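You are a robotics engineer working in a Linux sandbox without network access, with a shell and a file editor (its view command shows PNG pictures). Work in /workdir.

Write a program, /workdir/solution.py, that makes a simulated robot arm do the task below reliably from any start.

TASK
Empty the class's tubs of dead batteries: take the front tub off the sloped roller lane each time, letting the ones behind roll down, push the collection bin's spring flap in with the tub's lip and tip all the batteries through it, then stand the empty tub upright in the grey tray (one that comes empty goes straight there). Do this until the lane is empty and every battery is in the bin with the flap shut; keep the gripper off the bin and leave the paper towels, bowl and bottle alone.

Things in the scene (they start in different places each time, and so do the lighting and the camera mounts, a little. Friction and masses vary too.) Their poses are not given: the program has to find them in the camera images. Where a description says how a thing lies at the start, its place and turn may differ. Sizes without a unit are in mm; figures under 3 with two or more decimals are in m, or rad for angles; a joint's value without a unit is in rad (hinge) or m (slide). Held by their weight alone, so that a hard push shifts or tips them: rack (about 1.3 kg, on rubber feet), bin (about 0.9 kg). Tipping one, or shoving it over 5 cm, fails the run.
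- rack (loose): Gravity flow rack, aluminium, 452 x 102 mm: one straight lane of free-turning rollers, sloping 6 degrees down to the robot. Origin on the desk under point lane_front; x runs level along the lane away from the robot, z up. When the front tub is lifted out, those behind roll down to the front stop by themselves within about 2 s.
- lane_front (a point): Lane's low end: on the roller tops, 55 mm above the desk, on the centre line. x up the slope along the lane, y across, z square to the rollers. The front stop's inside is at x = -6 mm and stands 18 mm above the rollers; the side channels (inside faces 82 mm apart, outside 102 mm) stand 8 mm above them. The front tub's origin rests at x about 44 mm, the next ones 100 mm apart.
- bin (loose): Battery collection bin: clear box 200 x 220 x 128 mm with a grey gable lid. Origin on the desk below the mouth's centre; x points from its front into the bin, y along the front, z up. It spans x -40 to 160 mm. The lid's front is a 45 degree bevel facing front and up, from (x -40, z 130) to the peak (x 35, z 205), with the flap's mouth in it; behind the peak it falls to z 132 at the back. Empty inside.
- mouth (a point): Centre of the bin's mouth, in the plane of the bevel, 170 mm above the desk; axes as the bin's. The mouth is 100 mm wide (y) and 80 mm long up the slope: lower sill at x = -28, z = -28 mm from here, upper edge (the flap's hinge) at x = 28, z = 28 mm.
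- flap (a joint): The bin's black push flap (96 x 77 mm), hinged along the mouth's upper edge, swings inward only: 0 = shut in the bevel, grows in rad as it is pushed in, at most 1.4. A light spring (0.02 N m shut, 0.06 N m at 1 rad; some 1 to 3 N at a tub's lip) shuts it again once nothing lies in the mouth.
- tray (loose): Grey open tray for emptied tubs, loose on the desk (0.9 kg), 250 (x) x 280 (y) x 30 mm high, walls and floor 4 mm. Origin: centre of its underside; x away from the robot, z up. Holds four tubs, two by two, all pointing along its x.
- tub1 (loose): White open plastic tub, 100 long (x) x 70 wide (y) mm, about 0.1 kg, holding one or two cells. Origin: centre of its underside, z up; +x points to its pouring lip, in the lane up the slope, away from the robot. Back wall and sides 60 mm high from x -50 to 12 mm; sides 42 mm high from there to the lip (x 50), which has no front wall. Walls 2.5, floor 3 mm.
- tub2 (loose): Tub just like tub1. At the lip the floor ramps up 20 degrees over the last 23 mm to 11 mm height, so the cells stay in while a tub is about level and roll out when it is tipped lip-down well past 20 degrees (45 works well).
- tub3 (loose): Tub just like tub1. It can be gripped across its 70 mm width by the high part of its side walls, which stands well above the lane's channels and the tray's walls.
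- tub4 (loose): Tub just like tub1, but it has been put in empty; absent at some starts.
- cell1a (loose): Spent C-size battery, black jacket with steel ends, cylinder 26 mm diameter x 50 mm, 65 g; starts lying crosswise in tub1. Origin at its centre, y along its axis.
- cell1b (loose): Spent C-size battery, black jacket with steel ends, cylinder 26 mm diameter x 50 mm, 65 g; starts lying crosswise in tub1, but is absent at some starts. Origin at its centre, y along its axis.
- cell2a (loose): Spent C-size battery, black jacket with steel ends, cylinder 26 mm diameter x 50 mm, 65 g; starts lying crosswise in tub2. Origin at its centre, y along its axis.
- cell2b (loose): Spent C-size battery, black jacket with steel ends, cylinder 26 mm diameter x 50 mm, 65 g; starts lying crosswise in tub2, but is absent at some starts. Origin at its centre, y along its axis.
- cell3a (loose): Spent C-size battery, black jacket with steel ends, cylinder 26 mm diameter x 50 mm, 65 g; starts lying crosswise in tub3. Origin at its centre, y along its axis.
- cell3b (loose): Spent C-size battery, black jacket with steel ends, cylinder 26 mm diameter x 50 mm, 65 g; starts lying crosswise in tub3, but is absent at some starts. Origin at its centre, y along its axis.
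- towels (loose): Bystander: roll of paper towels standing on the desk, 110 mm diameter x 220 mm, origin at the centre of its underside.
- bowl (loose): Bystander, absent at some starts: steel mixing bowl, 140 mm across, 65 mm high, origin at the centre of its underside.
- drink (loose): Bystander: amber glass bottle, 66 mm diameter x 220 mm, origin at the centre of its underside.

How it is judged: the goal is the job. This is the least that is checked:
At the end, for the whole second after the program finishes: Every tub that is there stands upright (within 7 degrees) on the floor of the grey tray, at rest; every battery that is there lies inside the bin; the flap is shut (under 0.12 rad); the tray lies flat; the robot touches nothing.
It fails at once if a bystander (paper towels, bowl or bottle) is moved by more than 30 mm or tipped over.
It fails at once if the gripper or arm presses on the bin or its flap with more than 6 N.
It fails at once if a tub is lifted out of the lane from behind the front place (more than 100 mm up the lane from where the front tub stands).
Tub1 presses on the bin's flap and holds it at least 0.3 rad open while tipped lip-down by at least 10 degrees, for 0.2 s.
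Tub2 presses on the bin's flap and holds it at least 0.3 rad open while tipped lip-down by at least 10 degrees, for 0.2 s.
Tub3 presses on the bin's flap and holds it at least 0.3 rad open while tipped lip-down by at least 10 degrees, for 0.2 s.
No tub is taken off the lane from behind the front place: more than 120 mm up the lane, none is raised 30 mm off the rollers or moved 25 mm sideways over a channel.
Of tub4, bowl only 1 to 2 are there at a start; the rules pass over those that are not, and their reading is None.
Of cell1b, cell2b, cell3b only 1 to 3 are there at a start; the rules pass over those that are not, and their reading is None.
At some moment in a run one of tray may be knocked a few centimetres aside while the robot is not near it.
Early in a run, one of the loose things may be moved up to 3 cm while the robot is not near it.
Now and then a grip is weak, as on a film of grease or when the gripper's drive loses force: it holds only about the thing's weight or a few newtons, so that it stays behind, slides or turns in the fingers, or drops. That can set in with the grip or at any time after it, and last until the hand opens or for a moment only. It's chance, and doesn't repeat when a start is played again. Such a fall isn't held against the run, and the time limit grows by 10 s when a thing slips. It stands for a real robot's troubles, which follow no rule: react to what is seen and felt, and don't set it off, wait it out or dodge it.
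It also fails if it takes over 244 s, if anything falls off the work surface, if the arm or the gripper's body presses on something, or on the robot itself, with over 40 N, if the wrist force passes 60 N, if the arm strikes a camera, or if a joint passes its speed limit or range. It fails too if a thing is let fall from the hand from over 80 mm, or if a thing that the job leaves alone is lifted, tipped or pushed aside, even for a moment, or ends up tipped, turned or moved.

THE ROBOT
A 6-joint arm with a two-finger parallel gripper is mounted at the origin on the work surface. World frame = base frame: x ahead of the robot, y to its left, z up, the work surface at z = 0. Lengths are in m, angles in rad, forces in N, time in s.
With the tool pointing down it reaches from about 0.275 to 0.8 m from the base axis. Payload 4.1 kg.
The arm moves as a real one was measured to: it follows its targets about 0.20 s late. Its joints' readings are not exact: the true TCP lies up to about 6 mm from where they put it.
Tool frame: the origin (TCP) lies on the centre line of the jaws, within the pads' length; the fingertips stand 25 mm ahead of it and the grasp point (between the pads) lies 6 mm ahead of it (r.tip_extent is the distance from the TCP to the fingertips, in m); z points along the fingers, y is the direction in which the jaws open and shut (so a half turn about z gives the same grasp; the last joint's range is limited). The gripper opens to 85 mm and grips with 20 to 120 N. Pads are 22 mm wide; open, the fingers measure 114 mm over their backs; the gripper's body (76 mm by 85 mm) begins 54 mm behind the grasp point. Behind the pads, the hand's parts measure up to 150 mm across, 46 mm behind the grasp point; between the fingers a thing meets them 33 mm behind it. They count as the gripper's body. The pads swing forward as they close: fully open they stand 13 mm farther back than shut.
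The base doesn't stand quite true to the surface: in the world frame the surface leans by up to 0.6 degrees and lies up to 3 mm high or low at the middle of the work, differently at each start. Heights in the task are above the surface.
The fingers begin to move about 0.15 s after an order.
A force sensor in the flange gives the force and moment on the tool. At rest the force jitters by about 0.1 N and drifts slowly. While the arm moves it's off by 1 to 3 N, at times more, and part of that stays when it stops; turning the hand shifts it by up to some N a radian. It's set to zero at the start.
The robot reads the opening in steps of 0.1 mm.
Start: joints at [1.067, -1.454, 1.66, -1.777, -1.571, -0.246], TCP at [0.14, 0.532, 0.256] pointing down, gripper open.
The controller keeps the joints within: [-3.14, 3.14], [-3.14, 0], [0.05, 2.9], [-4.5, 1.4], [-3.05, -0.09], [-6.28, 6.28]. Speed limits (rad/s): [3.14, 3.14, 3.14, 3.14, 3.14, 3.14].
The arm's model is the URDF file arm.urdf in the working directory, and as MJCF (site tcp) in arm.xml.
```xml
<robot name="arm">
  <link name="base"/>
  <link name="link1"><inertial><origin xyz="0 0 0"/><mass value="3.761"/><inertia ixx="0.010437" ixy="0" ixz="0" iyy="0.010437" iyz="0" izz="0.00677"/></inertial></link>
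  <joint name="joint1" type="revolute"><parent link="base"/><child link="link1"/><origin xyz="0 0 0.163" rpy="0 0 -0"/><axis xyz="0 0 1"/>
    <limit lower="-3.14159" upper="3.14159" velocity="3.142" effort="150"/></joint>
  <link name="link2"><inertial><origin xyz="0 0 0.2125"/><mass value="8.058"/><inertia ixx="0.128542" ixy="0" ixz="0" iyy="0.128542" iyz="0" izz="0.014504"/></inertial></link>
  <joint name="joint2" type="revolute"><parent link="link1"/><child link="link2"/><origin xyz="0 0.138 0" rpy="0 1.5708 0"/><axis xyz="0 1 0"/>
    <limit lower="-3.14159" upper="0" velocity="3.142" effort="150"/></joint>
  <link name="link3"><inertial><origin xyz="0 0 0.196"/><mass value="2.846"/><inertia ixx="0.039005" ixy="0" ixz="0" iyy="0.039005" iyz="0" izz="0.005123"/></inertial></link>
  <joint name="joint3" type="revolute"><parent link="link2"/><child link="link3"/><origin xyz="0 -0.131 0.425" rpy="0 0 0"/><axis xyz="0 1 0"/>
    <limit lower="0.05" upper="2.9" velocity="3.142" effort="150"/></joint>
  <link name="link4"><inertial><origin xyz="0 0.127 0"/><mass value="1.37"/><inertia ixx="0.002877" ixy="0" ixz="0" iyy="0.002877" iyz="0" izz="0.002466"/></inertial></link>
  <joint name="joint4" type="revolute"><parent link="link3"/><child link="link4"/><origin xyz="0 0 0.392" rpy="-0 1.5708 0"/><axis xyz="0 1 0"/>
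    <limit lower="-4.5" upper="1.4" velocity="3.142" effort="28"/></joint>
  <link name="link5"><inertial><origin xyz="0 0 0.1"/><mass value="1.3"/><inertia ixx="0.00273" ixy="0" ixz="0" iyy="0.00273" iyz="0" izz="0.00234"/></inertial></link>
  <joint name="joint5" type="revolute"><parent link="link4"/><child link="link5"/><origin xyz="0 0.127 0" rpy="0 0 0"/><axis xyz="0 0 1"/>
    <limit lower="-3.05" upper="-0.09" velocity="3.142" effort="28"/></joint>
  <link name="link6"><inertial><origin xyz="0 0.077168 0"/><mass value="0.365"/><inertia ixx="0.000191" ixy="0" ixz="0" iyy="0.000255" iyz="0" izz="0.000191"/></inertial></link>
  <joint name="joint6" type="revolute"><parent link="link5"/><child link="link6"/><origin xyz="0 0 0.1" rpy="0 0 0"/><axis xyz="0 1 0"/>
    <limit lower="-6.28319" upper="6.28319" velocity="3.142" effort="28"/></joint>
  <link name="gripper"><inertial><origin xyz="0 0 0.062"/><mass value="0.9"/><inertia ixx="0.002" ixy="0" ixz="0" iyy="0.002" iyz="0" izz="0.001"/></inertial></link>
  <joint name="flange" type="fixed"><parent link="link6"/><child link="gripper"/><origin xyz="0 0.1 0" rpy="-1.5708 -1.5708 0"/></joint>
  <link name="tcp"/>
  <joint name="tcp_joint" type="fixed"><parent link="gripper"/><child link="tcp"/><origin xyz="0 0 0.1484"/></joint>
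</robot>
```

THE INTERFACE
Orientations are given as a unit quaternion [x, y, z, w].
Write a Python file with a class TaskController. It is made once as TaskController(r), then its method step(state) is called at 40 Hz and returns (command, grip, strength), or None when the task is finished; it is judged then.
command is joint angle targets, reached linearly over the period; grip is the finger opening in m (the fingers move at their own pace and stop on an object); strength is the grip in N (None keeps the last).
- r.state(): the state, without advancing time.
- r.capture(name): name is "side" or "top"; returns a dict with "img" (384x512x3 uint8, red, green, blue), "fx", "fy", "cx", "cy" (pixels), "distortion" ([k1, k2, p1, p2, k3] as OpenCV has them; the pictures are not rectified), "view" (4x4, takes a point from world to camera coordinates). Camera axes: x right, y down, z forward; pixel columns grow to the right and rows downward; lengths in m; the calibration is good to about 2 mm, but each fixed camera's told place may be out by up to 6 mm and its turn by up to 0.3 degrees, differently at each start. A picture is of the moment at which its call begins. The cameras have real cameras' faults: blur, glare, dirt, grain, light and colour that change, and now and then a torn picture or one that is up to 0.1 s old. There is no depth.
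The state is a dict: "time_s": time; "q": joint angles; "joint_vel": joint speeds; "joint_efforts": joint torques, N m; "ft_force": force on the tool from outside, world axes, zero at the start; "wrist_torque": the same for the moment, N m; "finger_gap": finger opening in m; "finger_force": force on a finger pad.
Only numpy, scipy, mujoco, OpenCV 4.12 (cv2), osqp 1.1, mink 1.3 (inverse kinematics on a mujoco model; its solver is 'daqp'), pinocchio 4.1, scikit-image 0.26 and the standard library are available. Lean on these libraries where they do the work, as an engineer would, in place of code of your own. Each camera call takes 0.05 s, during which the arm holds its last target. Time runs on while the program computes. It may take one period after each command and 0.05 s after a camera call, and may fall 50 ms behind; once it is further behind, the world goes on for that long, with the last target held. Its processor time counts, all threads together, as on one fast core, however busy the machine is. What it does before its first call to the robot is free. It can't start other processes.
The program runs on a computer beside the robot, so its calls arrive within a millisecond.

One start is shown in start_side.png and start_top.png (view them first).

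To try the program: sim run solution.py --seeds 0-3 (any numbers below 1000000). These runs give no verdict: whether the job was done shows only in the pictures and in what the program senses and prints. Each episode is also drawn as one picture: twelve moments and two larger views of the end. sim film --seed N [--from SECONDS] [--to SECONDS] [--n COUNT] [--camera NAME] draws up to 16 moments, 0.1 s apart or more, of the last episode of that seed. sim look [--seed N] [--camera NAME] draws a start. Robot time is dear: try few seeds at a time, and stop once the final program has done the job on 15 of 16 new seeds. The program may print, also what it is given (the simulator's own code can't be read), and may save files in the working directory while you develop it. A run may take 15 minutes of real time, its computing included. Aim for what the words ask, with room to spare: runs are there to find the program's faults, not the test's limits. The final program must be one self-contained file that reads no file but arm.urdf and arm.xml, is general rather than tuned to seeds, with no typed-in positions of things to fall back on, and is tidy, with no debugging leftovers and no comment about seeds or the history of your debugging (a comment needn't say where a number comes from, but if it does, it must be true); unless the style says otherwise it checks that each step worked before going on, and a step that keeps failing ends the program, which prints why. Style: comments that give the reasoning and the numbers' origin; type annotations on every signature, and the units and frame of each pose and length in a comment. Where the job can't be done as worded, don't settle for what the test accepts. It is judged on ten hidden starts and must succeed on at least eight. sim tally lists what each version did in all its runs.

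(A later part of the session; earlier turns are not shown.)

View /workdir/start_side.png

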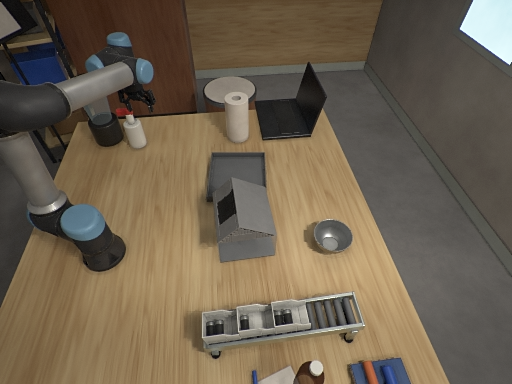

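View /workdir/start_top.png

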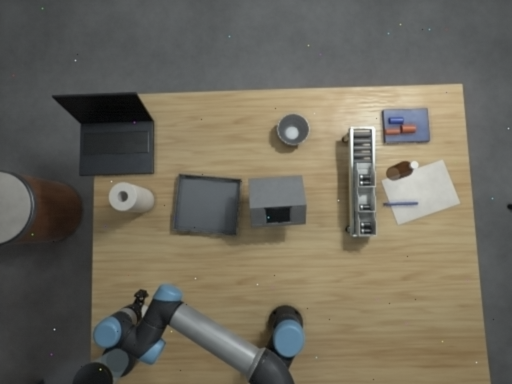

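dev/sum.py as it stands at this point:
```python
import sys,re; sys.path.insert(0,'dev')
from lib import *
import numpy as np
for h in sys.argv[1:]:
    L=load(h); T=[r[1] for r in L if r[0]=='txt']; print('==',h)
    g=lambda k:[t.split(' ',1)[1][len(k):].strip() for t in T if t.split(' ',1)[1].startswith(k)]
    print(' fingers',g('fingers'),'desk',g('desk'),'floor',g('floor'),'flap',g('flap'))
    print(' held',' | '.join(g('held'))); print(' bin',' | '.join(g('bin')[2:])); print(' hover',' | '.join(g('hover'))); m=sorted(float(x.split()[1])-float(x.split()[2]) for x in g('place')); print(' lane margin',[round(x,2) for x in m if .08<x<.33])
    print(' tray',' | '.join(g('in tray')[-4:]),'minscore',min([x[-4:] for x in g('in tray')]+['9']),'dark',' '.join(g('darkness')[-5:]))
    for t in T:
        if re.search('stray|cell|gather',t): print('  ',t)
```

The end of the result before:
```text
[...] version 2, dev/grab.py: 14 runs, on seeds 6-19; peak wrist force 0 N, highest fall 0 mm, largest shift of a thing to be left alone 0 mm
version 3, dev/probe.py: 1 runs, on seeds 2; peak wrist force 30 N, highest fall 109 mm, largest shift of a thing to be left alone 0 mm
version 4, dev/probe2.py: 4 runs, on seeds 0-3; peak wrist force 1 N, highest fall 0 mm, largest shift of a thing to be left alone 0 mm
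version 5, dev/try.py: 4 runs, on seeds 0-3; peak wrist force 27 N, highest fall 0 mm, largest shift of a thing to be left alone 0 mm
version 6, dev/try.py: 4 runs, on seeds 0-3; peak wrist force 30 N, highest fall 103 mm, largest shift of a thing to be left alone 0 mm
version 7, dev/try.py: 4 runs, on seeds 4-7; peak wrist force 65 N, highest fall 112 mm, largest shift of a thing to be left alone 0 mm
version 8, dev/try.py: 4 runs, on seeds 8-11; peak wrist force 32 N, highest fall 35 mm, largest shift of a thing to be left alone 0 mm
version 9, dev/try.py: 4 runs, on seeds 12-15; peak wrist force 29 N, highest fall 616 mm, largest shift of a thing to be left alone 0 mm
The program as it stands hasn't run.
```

```bash
cd /workdir && cat -n solution.py | sed -n 278,362p; cat -n solution.py | sed -n 870,1025p; cat -n solution.py | sed -n 1246,1300p
```

```bash
cd /workdir && cat /tmp/last.txt; export OMP_NUM_THREADS=1 OPENBLAS_NUM_THREADS=1; python dev/sum.py 30f201 d2b82e 10ff6b 71e498; ls pics | tail -30
```

```text
   278	        seen = np.flatnonzero(~hidden(placed.points, self.eye, placed.solids + solids))
   279	        pixels = (self.project(placed.points[seen]) / 1.3).round() @ (1, 1000)
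   280	        return shape.part(np.sort(seen[np.unique(pixels, return_index=True)[1]]))
   281	
   282	    def support(self, shape: Shape, frames: Array, coarse: bool) -> Array:
   283	        """For each candidate pose, the summed evidence (-1 to 1 a point) for the shape's edges."""
   284	        if not len(shape.points):
   285	            return np.zeros(len(frames))
   286	        matrices = (self.matrix @ frames).astype(np.float32)
   287	        at = matrices[:, :, :3] @ np.float32(shape.points.T) + matrices[:, :, 3:]
   288	        along = matrices[:, :, :3] @ np.float32(shape.tangents.T)
   289	        u, v = at[:, 0] / at[:, 2], at[:, 1] / at[:, 2]
   290	        du, dv = along[:, 0] - u * along[:, 2], along[:, 1] - v * along[:, 2]
   291	        length = du * du + dv * dv + 1e-9
   292	        cos2, sin2 = (dv * dv - du * du) / length, -2 * du * dv / length
   293	        seen = cv2.remap(self.coarse if coarse else self.fine, u, v, cv2.INTER_LINEAR)
   294	        step = seen[..., 0] * cos2 + seen[..., 1] * sin2
   295	        ridge = seen[..., 2] * cos2 + seen[..., 3] * sin2
   296	        return np.where(shape.is_rim, 0.5 * step + 0.8 * ridge, step).sum(1)
   297	
   298	
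   299	def agreement(views: Sequence[View], parts: Sequence[Shape], frames: Array,
   300	              coarse: bool = False) -> Array:
   301	    """Mean evidence per visible point for each pose; a mostly hidden thing cannot score high."""
   302	    chunks = np.array_split(frames, 1 + len(frames) // 500)
   303	    total = sum(np.concatenate([view.support(part, chunk, coarse) for chunk in chunks])
   304	                for view, part in zip(views, parts))
   305	    return total / max(25, sum(len(part.points) for part in parts))
   306	
   307	
   308	def polish(views: Sequence[View], shape: Shape, frame: Array, step: Numbers,
   309	           solids: list[Array]) -> tuple[Array, float]:
   310	    """Pattern search from `frame` along those of its own coordinates whose step is not 0."""
   311	    parts = [view.visible(shape, frame, solids) for view in views]
   312	    pattern = lattice(*[(0, -size, size) if size else (0,) for size in step])
   313	    for scale in (0.6, 0.5, 0.4, 0.3, 0.2, 0.1, 0.05):
   314	        frames = frame @ poses(pattern * scale)
   315	        scores = agreement(views, parts, frames)
   316	        frame = frames[scores.argmax()]
   317	    return frame, float(scores.max())
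   318	
   319	
   320	def best_of(views: Sequence[View], shape: Shape, frames: Array, scores: Array, step: Numbers,
   321	            solids: list[Array], tries: int) -> tuple[Array, float]:
   322	    """Polish several well-scored poses that lie apart, since parallel edges give false peaks."""
   323	    results = []
   324	    corners = frames[:, :3] @ np.array([[0.05, 0, 0, 1], [-0.05, 0, 0, 1]]).T
   325	    while len(results) < tries and np.isfinite(scores).any():
   326	        best = scores.argmax()
   327	        results.append(polish(views, shape, frames[best], step, solids))
   328	        close = norm(corners - corners[best], axis=1).max(1) < 1.9 * max(step[:3])
   329	        scores = np.where(close, -np.inf, scores)
   330	    return max(results, key=lambda result: result[1])
   331	
   332	
   333	def fit(views: Sequence[View], shape: Shape, guess: Array, span: Numbers, step: Numbers,
   334	        solids: list[Array], tries: int = 4) -> tuple[Array, float]:
   335	    """Best pose within `span` of the guess (x, y, z, roll, pitch, yaw in its frame), and score."""
   336	    axes = [np.linspace(-s, s, 2 * round(s / d) + 1) if d else (0,) for s, d in zip(span, step)]
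   337	    frames = guess @ poses(lattice(*axes))
   338	    stride = slice(None, None, 1 + len(frames) // 20000)  # wide searches make do with fewer points
   339	    parts = [view.visible(shape, guess, solids).part(stride) for view in views]
   340	    return best_of(views, shape, frames, agreement(views, parts, frames, True), step, solids, tries)
   341	
   342	
   343	def flat(shift: float, turn: float) -> tuple[float, ...]:
   344	    """A span or step for a thing that stays flat on what it stands on."""
   345	    return shift, shift, 0, 0, 0, turn
   346	
   347	
   348	def darkness_inside(views: Sequence[View], tub: Array, solids: list[Array]) -> float:
   349	    """How much darker than its rim the darkest patch inside a tub is, as a share of what only a
   350	    cell gives: in the pictures, shadows stayed below 0.75 (side) and 0.6 (top) log units."""
   351	    inside = apply(tub, lattice(np.arange(-42, 44, 3), np.arange(-20, 21, 4), (20,)) * MM)
   352	    shares = [0.0]
   353	    for view, shadow in zip(views, (0.75, 0.6)):
   354	        rim = view.visible(TUB.part(TUB.is_rim), tub, solids)
   355	        seen = inside[~hidden(inside, view.eye, solids + TUB.moved(tub).solids)]
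   356	        if len(seen) > 0.6 * len(inside) and len(rim.points):
   357	            bright = np.median(view.sample(view.light, apply(tub, rim.points)))
   358	            patches = view.sample(cv2.GaussianBlur(view.light, (0, 0), 0.7), seen)
   359	            shares.append((bright - np.percentile(patches, 3)) / shadow)
   360	    return float(max(shares))
   361	
   362	
   870	
   871	    def sight_held(self, views: list[View]) -> tuple[Array, Array]:
   872	        """Before the bin: the held tub's pose by the joints, and as the side camera sees it."""
   873	        expected = self.arm.hand() @ inv(self.held.hold)
   874	        side = [self.bin.local(views)[0].without(apply(self.bin.pose, BIN.points))]
   875	        step, solids = (0.004, 0, 0.004, 0, 0.1, 0), self.blockers()
   876	        near, near_score = polish(side, TUB, pose(*self.bin_error) @ expected, step, solids)
   877	        far, far_score = fit(side, TUB, expected, (0.024, 0, 0.032, 0, 0.6, 0), step, solids)
   878	        # A slip is the rarer case, so it has to explain the picture clearly better.
   879	        seen, score = (far, far_score) if far_score > near_score + 0.05 else (near, near_score)
   880	        trace("held", (seen - expected)[:3, 3] * 1000, coords(inv(expected) @ seen)[4] / DEG,
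   881	              near_score, far_score)
   882	        if score < TUB_SCORE:
   883	            raise Setback("the held tub cannot be made out")
   884	        return expected, seen
   885	
   886	    def final_check(self, views: list[View]) -> None:
   887	        if any(self.darkness(self.tray, views, self.tray.pose @ stowed.place) > 1.15
   888	               for stowed in self.in_tray):
   889	            raise Failure("a tub still looks as if it held a cell after being tipped twice")
   890	        if self.gave_up_cell:
   891	            raise Failure("what looks like a spilt cell could not be picked up")
   892	        # A shut flap shows the same black patch in the lid as at the start.
   893	        self.bin.track(views, self.blockers(but=self.bin))
   894	        side = self.bin.local(views)[0]
   895	        slope = np.arange(-20, 21, 5)
   896	        flap, lid = (side.sample(side.light, apply(self.bin.pose, MM * np.array(
   897	            [(s, y, 170 + s) for s in slope for y in ys]))) for ys in ((-30, 0, 30), (-80, 80)))
   898	        trace("flap", np.median(lid) - np.percentile(flap, 80), np.ptp(flap))
   899	        if np.percentile(flap, 80) > np.median(lid):
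   900	            raise Failure("the flap does not look shut")
   901	
   902	    # -- moving tubs
   903	
   904	    def travel(self, goal: Array, *then: Array, speed: float = 0.4, settle: float = 0.3) -> Steps:
   905	        """Go to a hand pose at travelling height, round the front of the bin, and `then` on."""
   906	        here = pose(*self.arm.aim)
   907	        height = self.desk + TRAVEL_HEIGHT
   908	        route = [at_height(here, height)] if here[2, 3] < height - 0.03 else []
   909	        ends = [apply(inv(self.bin.pose), frame[:3, 3]) for frame in (here, goal)]
   910	        sides = [np.sign(y) * (abs(y) > 0.12) for _, y, _ in ends]
   911	        for (x, _, _), side in zip(ends, sides):
   912	            # 0.13 before the mouth a held tub's lip clears the bin's front by 25 mm, and
   913	            # 0.21 beside it the fingers clear its side by 50 mm.
   914	            if sides[0] != sides[1] and side and x > -0.13:
   915	                corner = here.copy()
   916	                corner[:3, 3] = apply(self.bin.pose, (-0.13, 0.21 * side, TRAVEL_HEIGHT))
   917	                route.append(corner)
   918	        yield from self.arm.move(*route, goal, *then, speed=speed, turn=1.6, settle=settle)
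   919	
   920	    def raised(self, hand: Array) -> Array:
   921	        return at_height(hand, self.desk + TRAVEL_HEIGHT)
   922	
   923	    def process(self, tub: Array, loaded: bool, stowed: Stowed | None = None) -> Steps:
   924	        """Take a tub, tip it into the bin if it holds cells, and stand it in the tray."""
   925	        hold = self.choose_grasp(tub, loaded, stowed)
   926	        yield from self.pick(tub, hold, loaded, stowed)
   927	        # Where only an awkward grasp was possible, the tub is gripped afresh from the tray.
   928	        if loaded and self.can_pour(hold):
   929	            yield from self.pour()
   930	        yield from self.stow()
   931	
   932	    def can_pour(self, hold: Array) -> bool:
   933	        """Whether this grasp keeps the hand off the lid, and within reach, when tipped."""
   934	        return (hold[0, 3] < -0.01 and coords(hold)[4] < -9 * DEG
   935	                and self.arm.ease(self.bin.pose @ pose(0.01) @ POURING @ hold) > 0.1)
   936	
   937	    def pouring_grasp(self) -> Array:
   938	        for lean in np.arange(10, 36, 5) * DEG:
   939	            if self.can_pour(grasp(lean)):
   940	                return grasp(lean)
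   941	        raise Failure("the bin is out of reach")
   942	
   943	    def obstacles(self, but: Stowed | None = None) -> list[Array]:
   944	        """What stands on the desk, apart from the rack."""
   945	        return [self.bin.pose @ BIN_BODY, *(self.tray.pose @ wall for wall in TRAY_WALLS),
   946	                *self.stowed_bodies(but), *(pose(*cell) @ CELL_BODY for cell in self.cells)]
   947	
   948	    def choose_grasp(self, tub: Array, loaded: bool, stowed: Stowed | None) -> Array:
   949	        """The first grasp, in order of preference, that is in reach and has room for the hand."""
   950	        holds = [self.pouring_grasp() if loaded else grasp(5 * DEG)] + [
   951	            grasp(lean * DEG, x) for x in (-0.017, -0.036, 0.002) for lean in (0, -20, 20, -35, 35)]
   952	        room = clearance(carried(tub @ np.array(holds), hand_points(OPEN)),
   953	                         self.obstacles(stowed) + [self.rack.pose @ RACK_BODY])
   954	        for wanted in (0.005, 0.0):
   955	            for hold in np.array(holds)[room > wanted]:
   956	                if self.arm.ease(tub @ hold) > 0:
   957	                    return hold
   958	        raise Setback("there is no room to grip a tub")
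   959	
   960	    def pick(self, tub: Array, hold: Array, loaded: bool, stowed: Stowed | None) -> Steps:
   961	        """Grip a tub and lift it clear of the one behind."""
   962	        arm = self.arm
   963	        trace("pick", coords(tub) * 1000, coords(hold) * 1000)
   964	
   965	        def above(height: float) -> Array:
   966	            return tub @ pose(z=height) @ hold
   967	
   968	        arm.opening = OPEN
   969	        yield from self.travel(self.raised(above(0.08)), above(0.042))
   970	        # Slowly while the fingertips pass the rim, on which they would land if the pose were off.
   971	        if (yield from arm.feel(above(0.024), speed=0.014, settle=0)) is not None:
   972	            raise Setback("a finger landed on the tub")
   973	        if (yield from arm.feel(above(0), speed=0.03)) is not None:
   974	            raise Setback("the fingers did not get down beside the tub")
   975	        yield from arm.grip(0.066, 0.074)
   976	        self.held = Held(hold, above(0), loaded, stowed.pours if stowed else 0)
   977	        if stowed:
   978	            self.in_tray.remove(stowed)
   979	        # Straight up, so that a tub that slips falls back into its place. The limit allows for the
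   980	        # 10 N with which the closing pads press it down.
   981	        lifted = pose(z=0.075) @ above(0)
   982	        if (yield from arm.feel(lifted, speed=0.11, limit=28, settle=0)) is not None:
   983	            raise Setback("the tub caught on something")
   984	
   985	    def before_bin(self, tub: Array) -> Array:
   986	        """The hand pose that brings the held tub to a pose in the bin's frame."""
   987	        return pose(*-self.bin_error) @ self.bin.pose @ tub @ self.held.hold
   988	
   989	    def pour(self) -> Steps:
   990	        arm, held = self.arm, self.held
   991	        yield from self.travel(self.before_bin(STAND_OFF), speed=0.35)
   992	        views = self.look()
   993	        self.bin.track(views, self.blockers(but=self.bin))
   994	        expected, seen = self.sight_held(views)
   995	        # The cameras and joints are a little out here, and always alike; anything else is a slip.
   996	        offset, last = (seen - expected)[:3, 3], self.last_offset
   997	        self.last_offset = offset
   998	        usual = norm(offset - self.bin_error) < (0.011 if last is None else 0.007)
   999	        repeated = last is not None and norm(offset - last) < 0.005
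  1000	        if abs(coords(inv(expected) @ seen)[4]) > 7 * DEG or not (usual or repeated):
  1001	            self.note_shift(expected, seen)
  1002	        self.bin_error = offset
  1003	        yield from arm.move(self.before_bin(STAND_OFF), self.before_bin(ENTRY), speed=0.08,
  1004	                            settle=0)
  1005	        # With the lip in the mouth the best place for the cells is the bin, weak grip or not.
  1006	        arm.mind_weak_grip = False
  1007	        yield from arm.move(*map(self.before_bin, TIPPING), speed=0.08, turn=0.7, settle=0.1)
  1008	        deeper = pose(0.003 * held.pours)  # if a cell stayed behind last time
  1009	        yield from arm.feel(self.before_bin(deeper @ POURING), speed=0.012, limit=6)
  1010	        yield from arm.wait(0.6)
  1011	        yield from arm.move(*map(self.before_bin, [*TIPPING[::-1], ENTRY, STAND_OFF]),
  1012	                            speed=0.11, turn=0.9)
  1013	        held.pours += 1
  1014	        views = self.look()
  1015	        expected, seen = self.sight_held(views)
  1016	        if (abs(coords(inv(expected) @ seen)[4]) > 7 * DEG
  1017	                or norm((seen - expected)[:3, 3] - offset) > 0.008):
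  1018	            self.note_shift(expected, seen)
  1019	        held.loaded, arm.mind_weak_grip = False, True
  1020	        self.bin.track(views, self.blockers(but=self.bin))
  1021	
  1022	    def note_shift(self, expected: Array, seen: Array) -> NoReturn:
  1023	        self.held.hold = inv(seen) @ pose(*self.bin_error) @ expected @ self.held.hold
  1024	        raise Setback("the tub has shifted in the fingers")
  1025	
  1246	        yield from arm.move(self.raised(over), settle=0)
```

```text
seed 12: ran (99.66 s, 8.63 s of it while the program computed)
  peaks (forces smoothed over 0.04 s; joint_speed as a share of its limit): {'wrist_N': 28.23, 'joint_speed': 0.5}
  printed:
    id 30f201
    drop after 4.5
    21 s: the grip went weak; trying again.
    22 s: the load slipped out of the fingers; trying again.
    36 s: the tub has shifted in the fingers; trying again.
    51 s: the fingers did not get down beside the tub; trying again.
    60 s: the fingers did not get down beside the tub; trying again.
    70 s: the fingers did not get down beside the tub; trying again.
    80 s: the fingers did not get down beside the tub; trying again.
    89 s: the fingers did not get down beside the tub; trying again.
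    Stopped: too many setbacks, the last: the fingers did not get down beside the tub.
seed 13: ran (212.22 s, 9.69 s of it while the program computed)
  peaks (forces smoothed over 0.04 s; joint_speed as a share of its limit): {'wrist_N': 28.79, 'joint_speed': 0.5}
  printed:
    id d2b82e
    drop after 1.0
    19 s: the grip went weak; trying again.
    19 s: the load slipped out of the fingers; trying again.
    34 s: the grip went weak; trying again.
    46 s: the tub has shifted in the fingers; trying again.
    93 s: the tub has shifted in the fingers; trying again.
    112 s: the grip went weak; trying again.
    158 s: the tub has shifted in the fingers; trying again.
    Done: the lane is empty, the tubs stand empty in the tray, the flap is shut.
seed 14: ran (124.94 s, 4.22 s of it while the program computed)
  peaks (forces smoothed over 0.04 s; joint_speed as a share of its limit): {'wrist_N': 22.27, 'joint_speed': 0.51}
  printed:
    id 10ff6b
    drop after 3.5
    21 s: the grip went weak; trying again.
    21 s: the load slipped out of the fingers; trying again.
    103 s: the grip went weak; trying again.
    Done: the lane is empty, the tubs stand empty in the tray, the flap is shut.
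seed 15: ran (33.48 s, 3.21 s of it while the program computed)
  peaks (forces smoothed over 0.04 s; joint_speed as a share of its limit): {'wrist_N': 22.22, 'joint_speed': 0.51}
  printed:
    id 71e498
    drop after 4.5
    23 s: the load slipped out of the fingers; trying again.
    Stopped: a tub has fallen over.
seed 12 drawn, picture: /workdir/pics/film_45_12.png
seed 13 drawn, picture: /workdir/pics/film_45_13.png
seed 14 drawn, picture: /workdir/pics/film_45_14.png
seed 15 drawn, picture: /workdir/pics/film_45_15.png
4 run
== 30f201
 fingers ['[-3.4 7.7 0.0] 0.59'] desk ['-0.00'] floor ['0.85'] flap []
 held [-7.2 0.5 -7.1] -1.43 0.51 0.56 | [1.6 -0.1 -8.8] -4.01 0.51 0.52
 bin [0.0 0.9 5.0] 0.55 | [0.4 -0.0 0.0] 0.53 | [-0.2 -0.0 0.0] 0.54 | [0.1 0.3 -2.5] 0.55 | [-0.2 -0.3 2.5] 0.55 | [0.1 0.3 -2.5] 0.55 | [0.1 -0.3 2.5] 0.55 | [0.1 0.3 -2.5] 0.55 | [0.1 -0.0 0.0] 0.55
 hover 
 lane margin [0.08, 0.08]
 tray  minscore 9 dark 
   25.3 stray [368.4 367.0 -0.0] [100.0 -2.6] 1.00 0.58
   25.3 stray [370.8 335.7 35.0] [-100.0 0.6 0.0] 0.00 0.44
   25.3 stray [367.3 337.4 35.0] [99.9 -4.5 -0.0] 0.00 0.47
   25.3 stray [316.2 364.5 50.0] [-0.0 0.0 100.0] 0.00 0.28
   25.3 stray [368.3 370.0 60.0] [99.9 -4.5 0.0] -1.00 0.48
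   44.6 stray [344.3 370.2 -0.0] [100.0 -1.9] 1.00 0.61
   44.6 stray [345.1 340.5 35.0] [-100.0 1.9 0.0] 0.00 0.47
   44.6 stray [343.3 340.7 35.0] [99.9 -3.2 -0.0] 0.00 0.49
   44.6 stray [420.6 366.7 50.0] [0.0 -0.0 100.0] 0.00 0.26
   44.6 stray [345.0 372.8 60.0] [99.9 -5.2 0.0] -1.00 0.51
   54.4 stray [344.3 370.3 -0.0] [100.0 -1.9] 1.00 0.61
   54.4 stray [345.1 340.5 35.0] [-100.0 2.6 0.0] 0.00 0.47
   54.4 stray [343.3 341.3 35.0] [99.9 -3.2 -0.0] 0.00 0.49
   54.4 stray [420.3 365.6 50.0] [0.0 -0.0 100.0] 0.00 0.27
   54.4 stray [345.3 372.4 60.0] [99.8 -5.8 0.0] -1.00 0.51
   63.9 stray [344.3 370.3 -0.0] [100.0 -1.9] 1.00 0.61
   63.9 stray [345.3 342.0 35.0] [-99.8 5.8 0.0] 0.00 0.46
   63.9 stray [343.0 341.3 35.0] [99.9 -3.9 -0.0] 0.00 0.49
   63.9 stray [421.4 306.1 50.0] [0.0 100.0] 0.00 0.26
   63.9 stray [345.3 372.7 60.0] [99.8 -5.8 0.0] -1.00 0.51
   74.0 stray [344.3 370.2 -0.0] [100.0 -1.9] 1.00 0.61
   74.0 stray [345.1 340.8 35.0] [-99.9 3.2 0.0] 0.00 0.47
   74.0 stray [344.0 341.0 35.0] [99.9 -4.1 0.0] 0.00 0.50
   74.0 stray [420.5 365.9 50.0] [0.0 -0.0 100.0] 0.00 0.27
   74.0 stray [345.3 372.7 60.0] [99.8 -5.8 0.0] -1.00 0.50
   83.4 stray [344.3 370.5 -0.0] [100.0 -1.9] 1.00 0.61
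   83.4 stray [344.9 340.8 35.0] [-99.9 3.2 0.0] 0.00 0.47
   83.4 stray [343.0 341.3 35.0] [99.9 -3.9 -0.0] 0.00 0.49
   83.4 stray [420.5 366.2 50.0] [0.0 -0.0 100.0] 0.00 0.27
   83.4 stray [346.2 375.4 60.0] [-100.0 1.9 0.0] -1.00 0.51
   92.7 stray [344.3 370.4 -0.0] [100.0 -1.9] 1.00 0.62
   92.7 stray [345.3 342.0 35.0] [-99.8 5.8 0.0] 0.00 0.47
   92.7 stray [343.0 341.3 35.0] [99.9 -3.9 -0.0] 0.00 0.49
   92.7 stray [420.8 365.3 50.0] [0.0 -0.0 100.0] 0.00 0.26
   92.7 stray [345.6 372.7 60.0] [99.8 -6.5 0.0] -1.00 0.51
== d2b82e
 fingers ['[-2.7 6.5 0.0] 0.63'] desk ['0.28'] floor ['13.50', '-2.24', '0.05', '6.86', '-2.21', '-0.64', '-1.18', '0.77'] flap ['0.97 0.13']
 held [4.1 -0.4 22.1] -45.55 0.08 0.46 | [0.8 -0.1 0.0] -1.72 0.63 0.64 | [0.6 -0.1 -0.0] -1.15 0.64 0.64 | [-5.9 0.6 -5.1] 2.29 0.59 0.61 | [2.0 -0.2 0.3] -0.29 0.59 0.60 | [1.2 -0.1 -0.5] 0.00 0.64 0.63 | [-5.8 0.6 -5.0] 1.72 0.59 0.60 | [1.4 -0.2 -0.5] 0.86 0.61 0.61 | [1.8 -0.2 -0.5] -1.15 0.61 0.61
 bin [0.3 0.0 2.5] 0.56 | [-0.3 -0.0 0.0] 0.56 | [0.2 -0.0 0.0] 0.56 | [-0.3 0.3 2.5] 0.57 | [-0.0 -0.3 0.0] 0.57 | [-0.3 0.0 0.0] 0.57 | [0.2 -0.0 0.0] 0.56 | [0.0 0.3 0.0] 0.57 | [-0.1 -0.0 0.0] 0.57 | [0.3 0.0] 0.56 | [-0.0 -0.3 0.0] 0.57 | [-0.1 -0.0 0.0] 0.57 | [0.0] 0.57 | [-2.5] 0.57 | [0.3 0.0] 0.56
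 hover [4.4 0.3 1.0] 0.56 | [6.6 0.5 -0.2] 0.54 | [5.8 0.4 0.2] 0.55 | [-0.8 -0.1 -4.6] 0.50
 lane margin [0.1, 0.29, 0.29, 0.3]
 tray [55.7 58.9 4.0 20.0] 0.39 | [55.8 -60.1 4.0 20.0] 0.41 | [-57.9 59.2 4.0 30.0] 0.43 | [-57.8 -61.2 4.0 -20.0] 0.46 minscore 0.26 dark 0.59 0.59 0.43 0.56 0.59
   54.4 stray [180.4 339.8 0.3] [98.2 -18.9] 1.00 0.53
   54.4 stray [188.4 364.2 35.3] [97.1 -24.0 -0.0] 0.00 0.35
   54.4 stray [172.9 304.2 35.3] [97.9 -20.2 0.0] 0.00 0.36
   54.4 stray [372.2 278.6 50.3] [0.0 100.0] 0.00 0.20
   54.4 stray [182.1 334.2 60.3] [-97.4 22.7 -0.0] -1.00 0.44
   102.2 stray [300.7 384.4 0.3] [98.7 -16.2] 1.00 0.49
   102.2 stray [308.5 404.8 35.3] [97.4 -22.6 0.0] 0.00 0.36
   102.2 stray [301.4 346.9 35.3] [99.2 -12.3 -0.0] 0.00 0.34
   102.2 stray [527.0 152.5 50.3] [-0.0 -0.0 100.0] 0.00 0.20
   102.2 stray [303.9 377.5 60.3] [98.1 -19.4 0.0] -1.00 0.44
   120.2 stray [279.3 382.1 0.3] [98.9 -14.9] 1.00 0.49
   120.2 stray [289.5 403.1 35.3] [96.4 -26.7 -0.0] 0.00 0.36
   120.2 stray [275.0 345.7 35.3] [98.3 -18.1 -0.0] 0.00 0.35
   120.2 stray [49.8 611.0 50.3] [0.0 -0.0 100.0] 0.00 0.41
   120.2 stray [281.3 377.6 60.3] [97.1 -23.8 0.0] -1.00 0.44
   167.4 stray [299.4 385.0 0.3] [99.2 -12.3] 1.00 0.50
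   167.4 stray [308.6 405.9 35.3] [97.2 -23.4 -0.0] 0.00 0.35
   167.4 stray [300.4 348.1 35.3] [99.3 -11.7 -0.0] 0.00 0.36
   167.4 stray [374.1 295.8 50.3] [0.0 100.0] 0.00 0.21
   167.4 stray [303.1 378.2 60.3] [98.5 -17.5 0.0] -1.00 0.44
== 10ff6b
 fingers ['[0.9 0.1 -0.0] 0.61'] desk ['-0.80'] floor ['1.26', '-0.36', '-0.99', '-1.49'] flap ['0.70 0.27']
 held [-2.8 -0.3 -2.7] -2.01 0.63 0.62 | [-2.6 -0.3 -2.3] -0.57 0.62 0.62 | [-3.0 -0.3 -2.5] -0.86 0.62 0.62 | [-2.2 -0.3 -2.0] -2.29 0.63 0.65 | [-2.4 -0.3 -2.7] -1.15 0.64 0.63
 bin [-0.3 0.3 0.0] 0.57 | [0.6 -0.0 0.0] 0.57 | [-0.3 0.0 0.0] 0.57 | [0.3 -0.6 5.0] 0.57 | [0.3 0.0 -2.5] 0.55 | [-0.0 0.3 0.0] 0.55 | [-0.3 0.0 -2.5] 0.56
 hover [-3.6 0.4 -2.2] 0.53 | [-8.4 0.9 0.6] 0.39 | [-8.4 0.9 0.8] 0.52 | [-6.4 0.7 2.2] 0.45
 lane margin []
 tray [55.0 56.8 4.0 25.0] 0.49 | [56.3 -61.7 4.0 0.0] 0.49 | [-57.6 57.8 4.0 15.0] 0.47 | [-56.5 -62.2 4.0 35.0] 0.46 minscore 0.38 dark 0.42 0.10 0.09 0.34 0.42
   24.6 stray [331.6 125.3 -0.8] [37.6 92.7] 1.00 0.51
   24.6 stray [302.8 132.1 34.2] [37.1 92.8 -0.0] 0.00 0.32
   24.6 stray [362.8 108.5 34.2] [40.7 91.3 0.0] 0.00 0.35
   24.6 stray [453.0 17.8 49.2] [0.0 100.0] 0.00 0.24
   24.6 stray [331.1 125.9 59.2] [-40.0 -91.7 0.0] -1.00 0.47
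== 71e498
 fingers ['[-0.0 6.2 0.0] 0.60'] desk ['-5.92'] floor [] flap []
 held [-1.8 -0.0 -5.2] -1.15 0.65 0.68
 bin [-0.3 0.0 -5.0] 0.56 | [0.6 -0.3 2.5] 0.57
 hover 
 lane margin []
 tray  minscore 9 dark 
   29.3 stray [464.7 39.0 -5.9] [-35.2 -93.6] 1.00 0.35
   29.3 stray [371.9 227.0 29.1] [-8.6 99.6 0.0] 0.00 0.32
   29.3 stray [497.2 26.2 29.1] [35.8 93.4 -0.0] 0.00 0.36
   29.3 stray [491.0 14.6 44.1] [0.0 -0.0 100.0] 0.00 0.49
   29.3 stray [467.4 40.9 54.1] [30.9 95.1 0.0] -1.00 0.34
film_25_3.png
film_29_0.png
film_29_1.png
film_29_2.png
film_29_3.png
film_33_0.png
film_33_1.png
film_33_2.png
film_33_3.png
film_37_4.png
film_37_5.png
film_37_6.png
film_37_7.png
film_41_10.png
film_41_11.png
film_41_8.png
film_41_9.png
film_45_12.png
film_45_13.png
film_45_14.png
film_45_15.png
look_1.png
look_2.png
look_3.png
look_4.png
m_side.png
m_top.png
p_side.png
p_top.png
part_0_8.png
```

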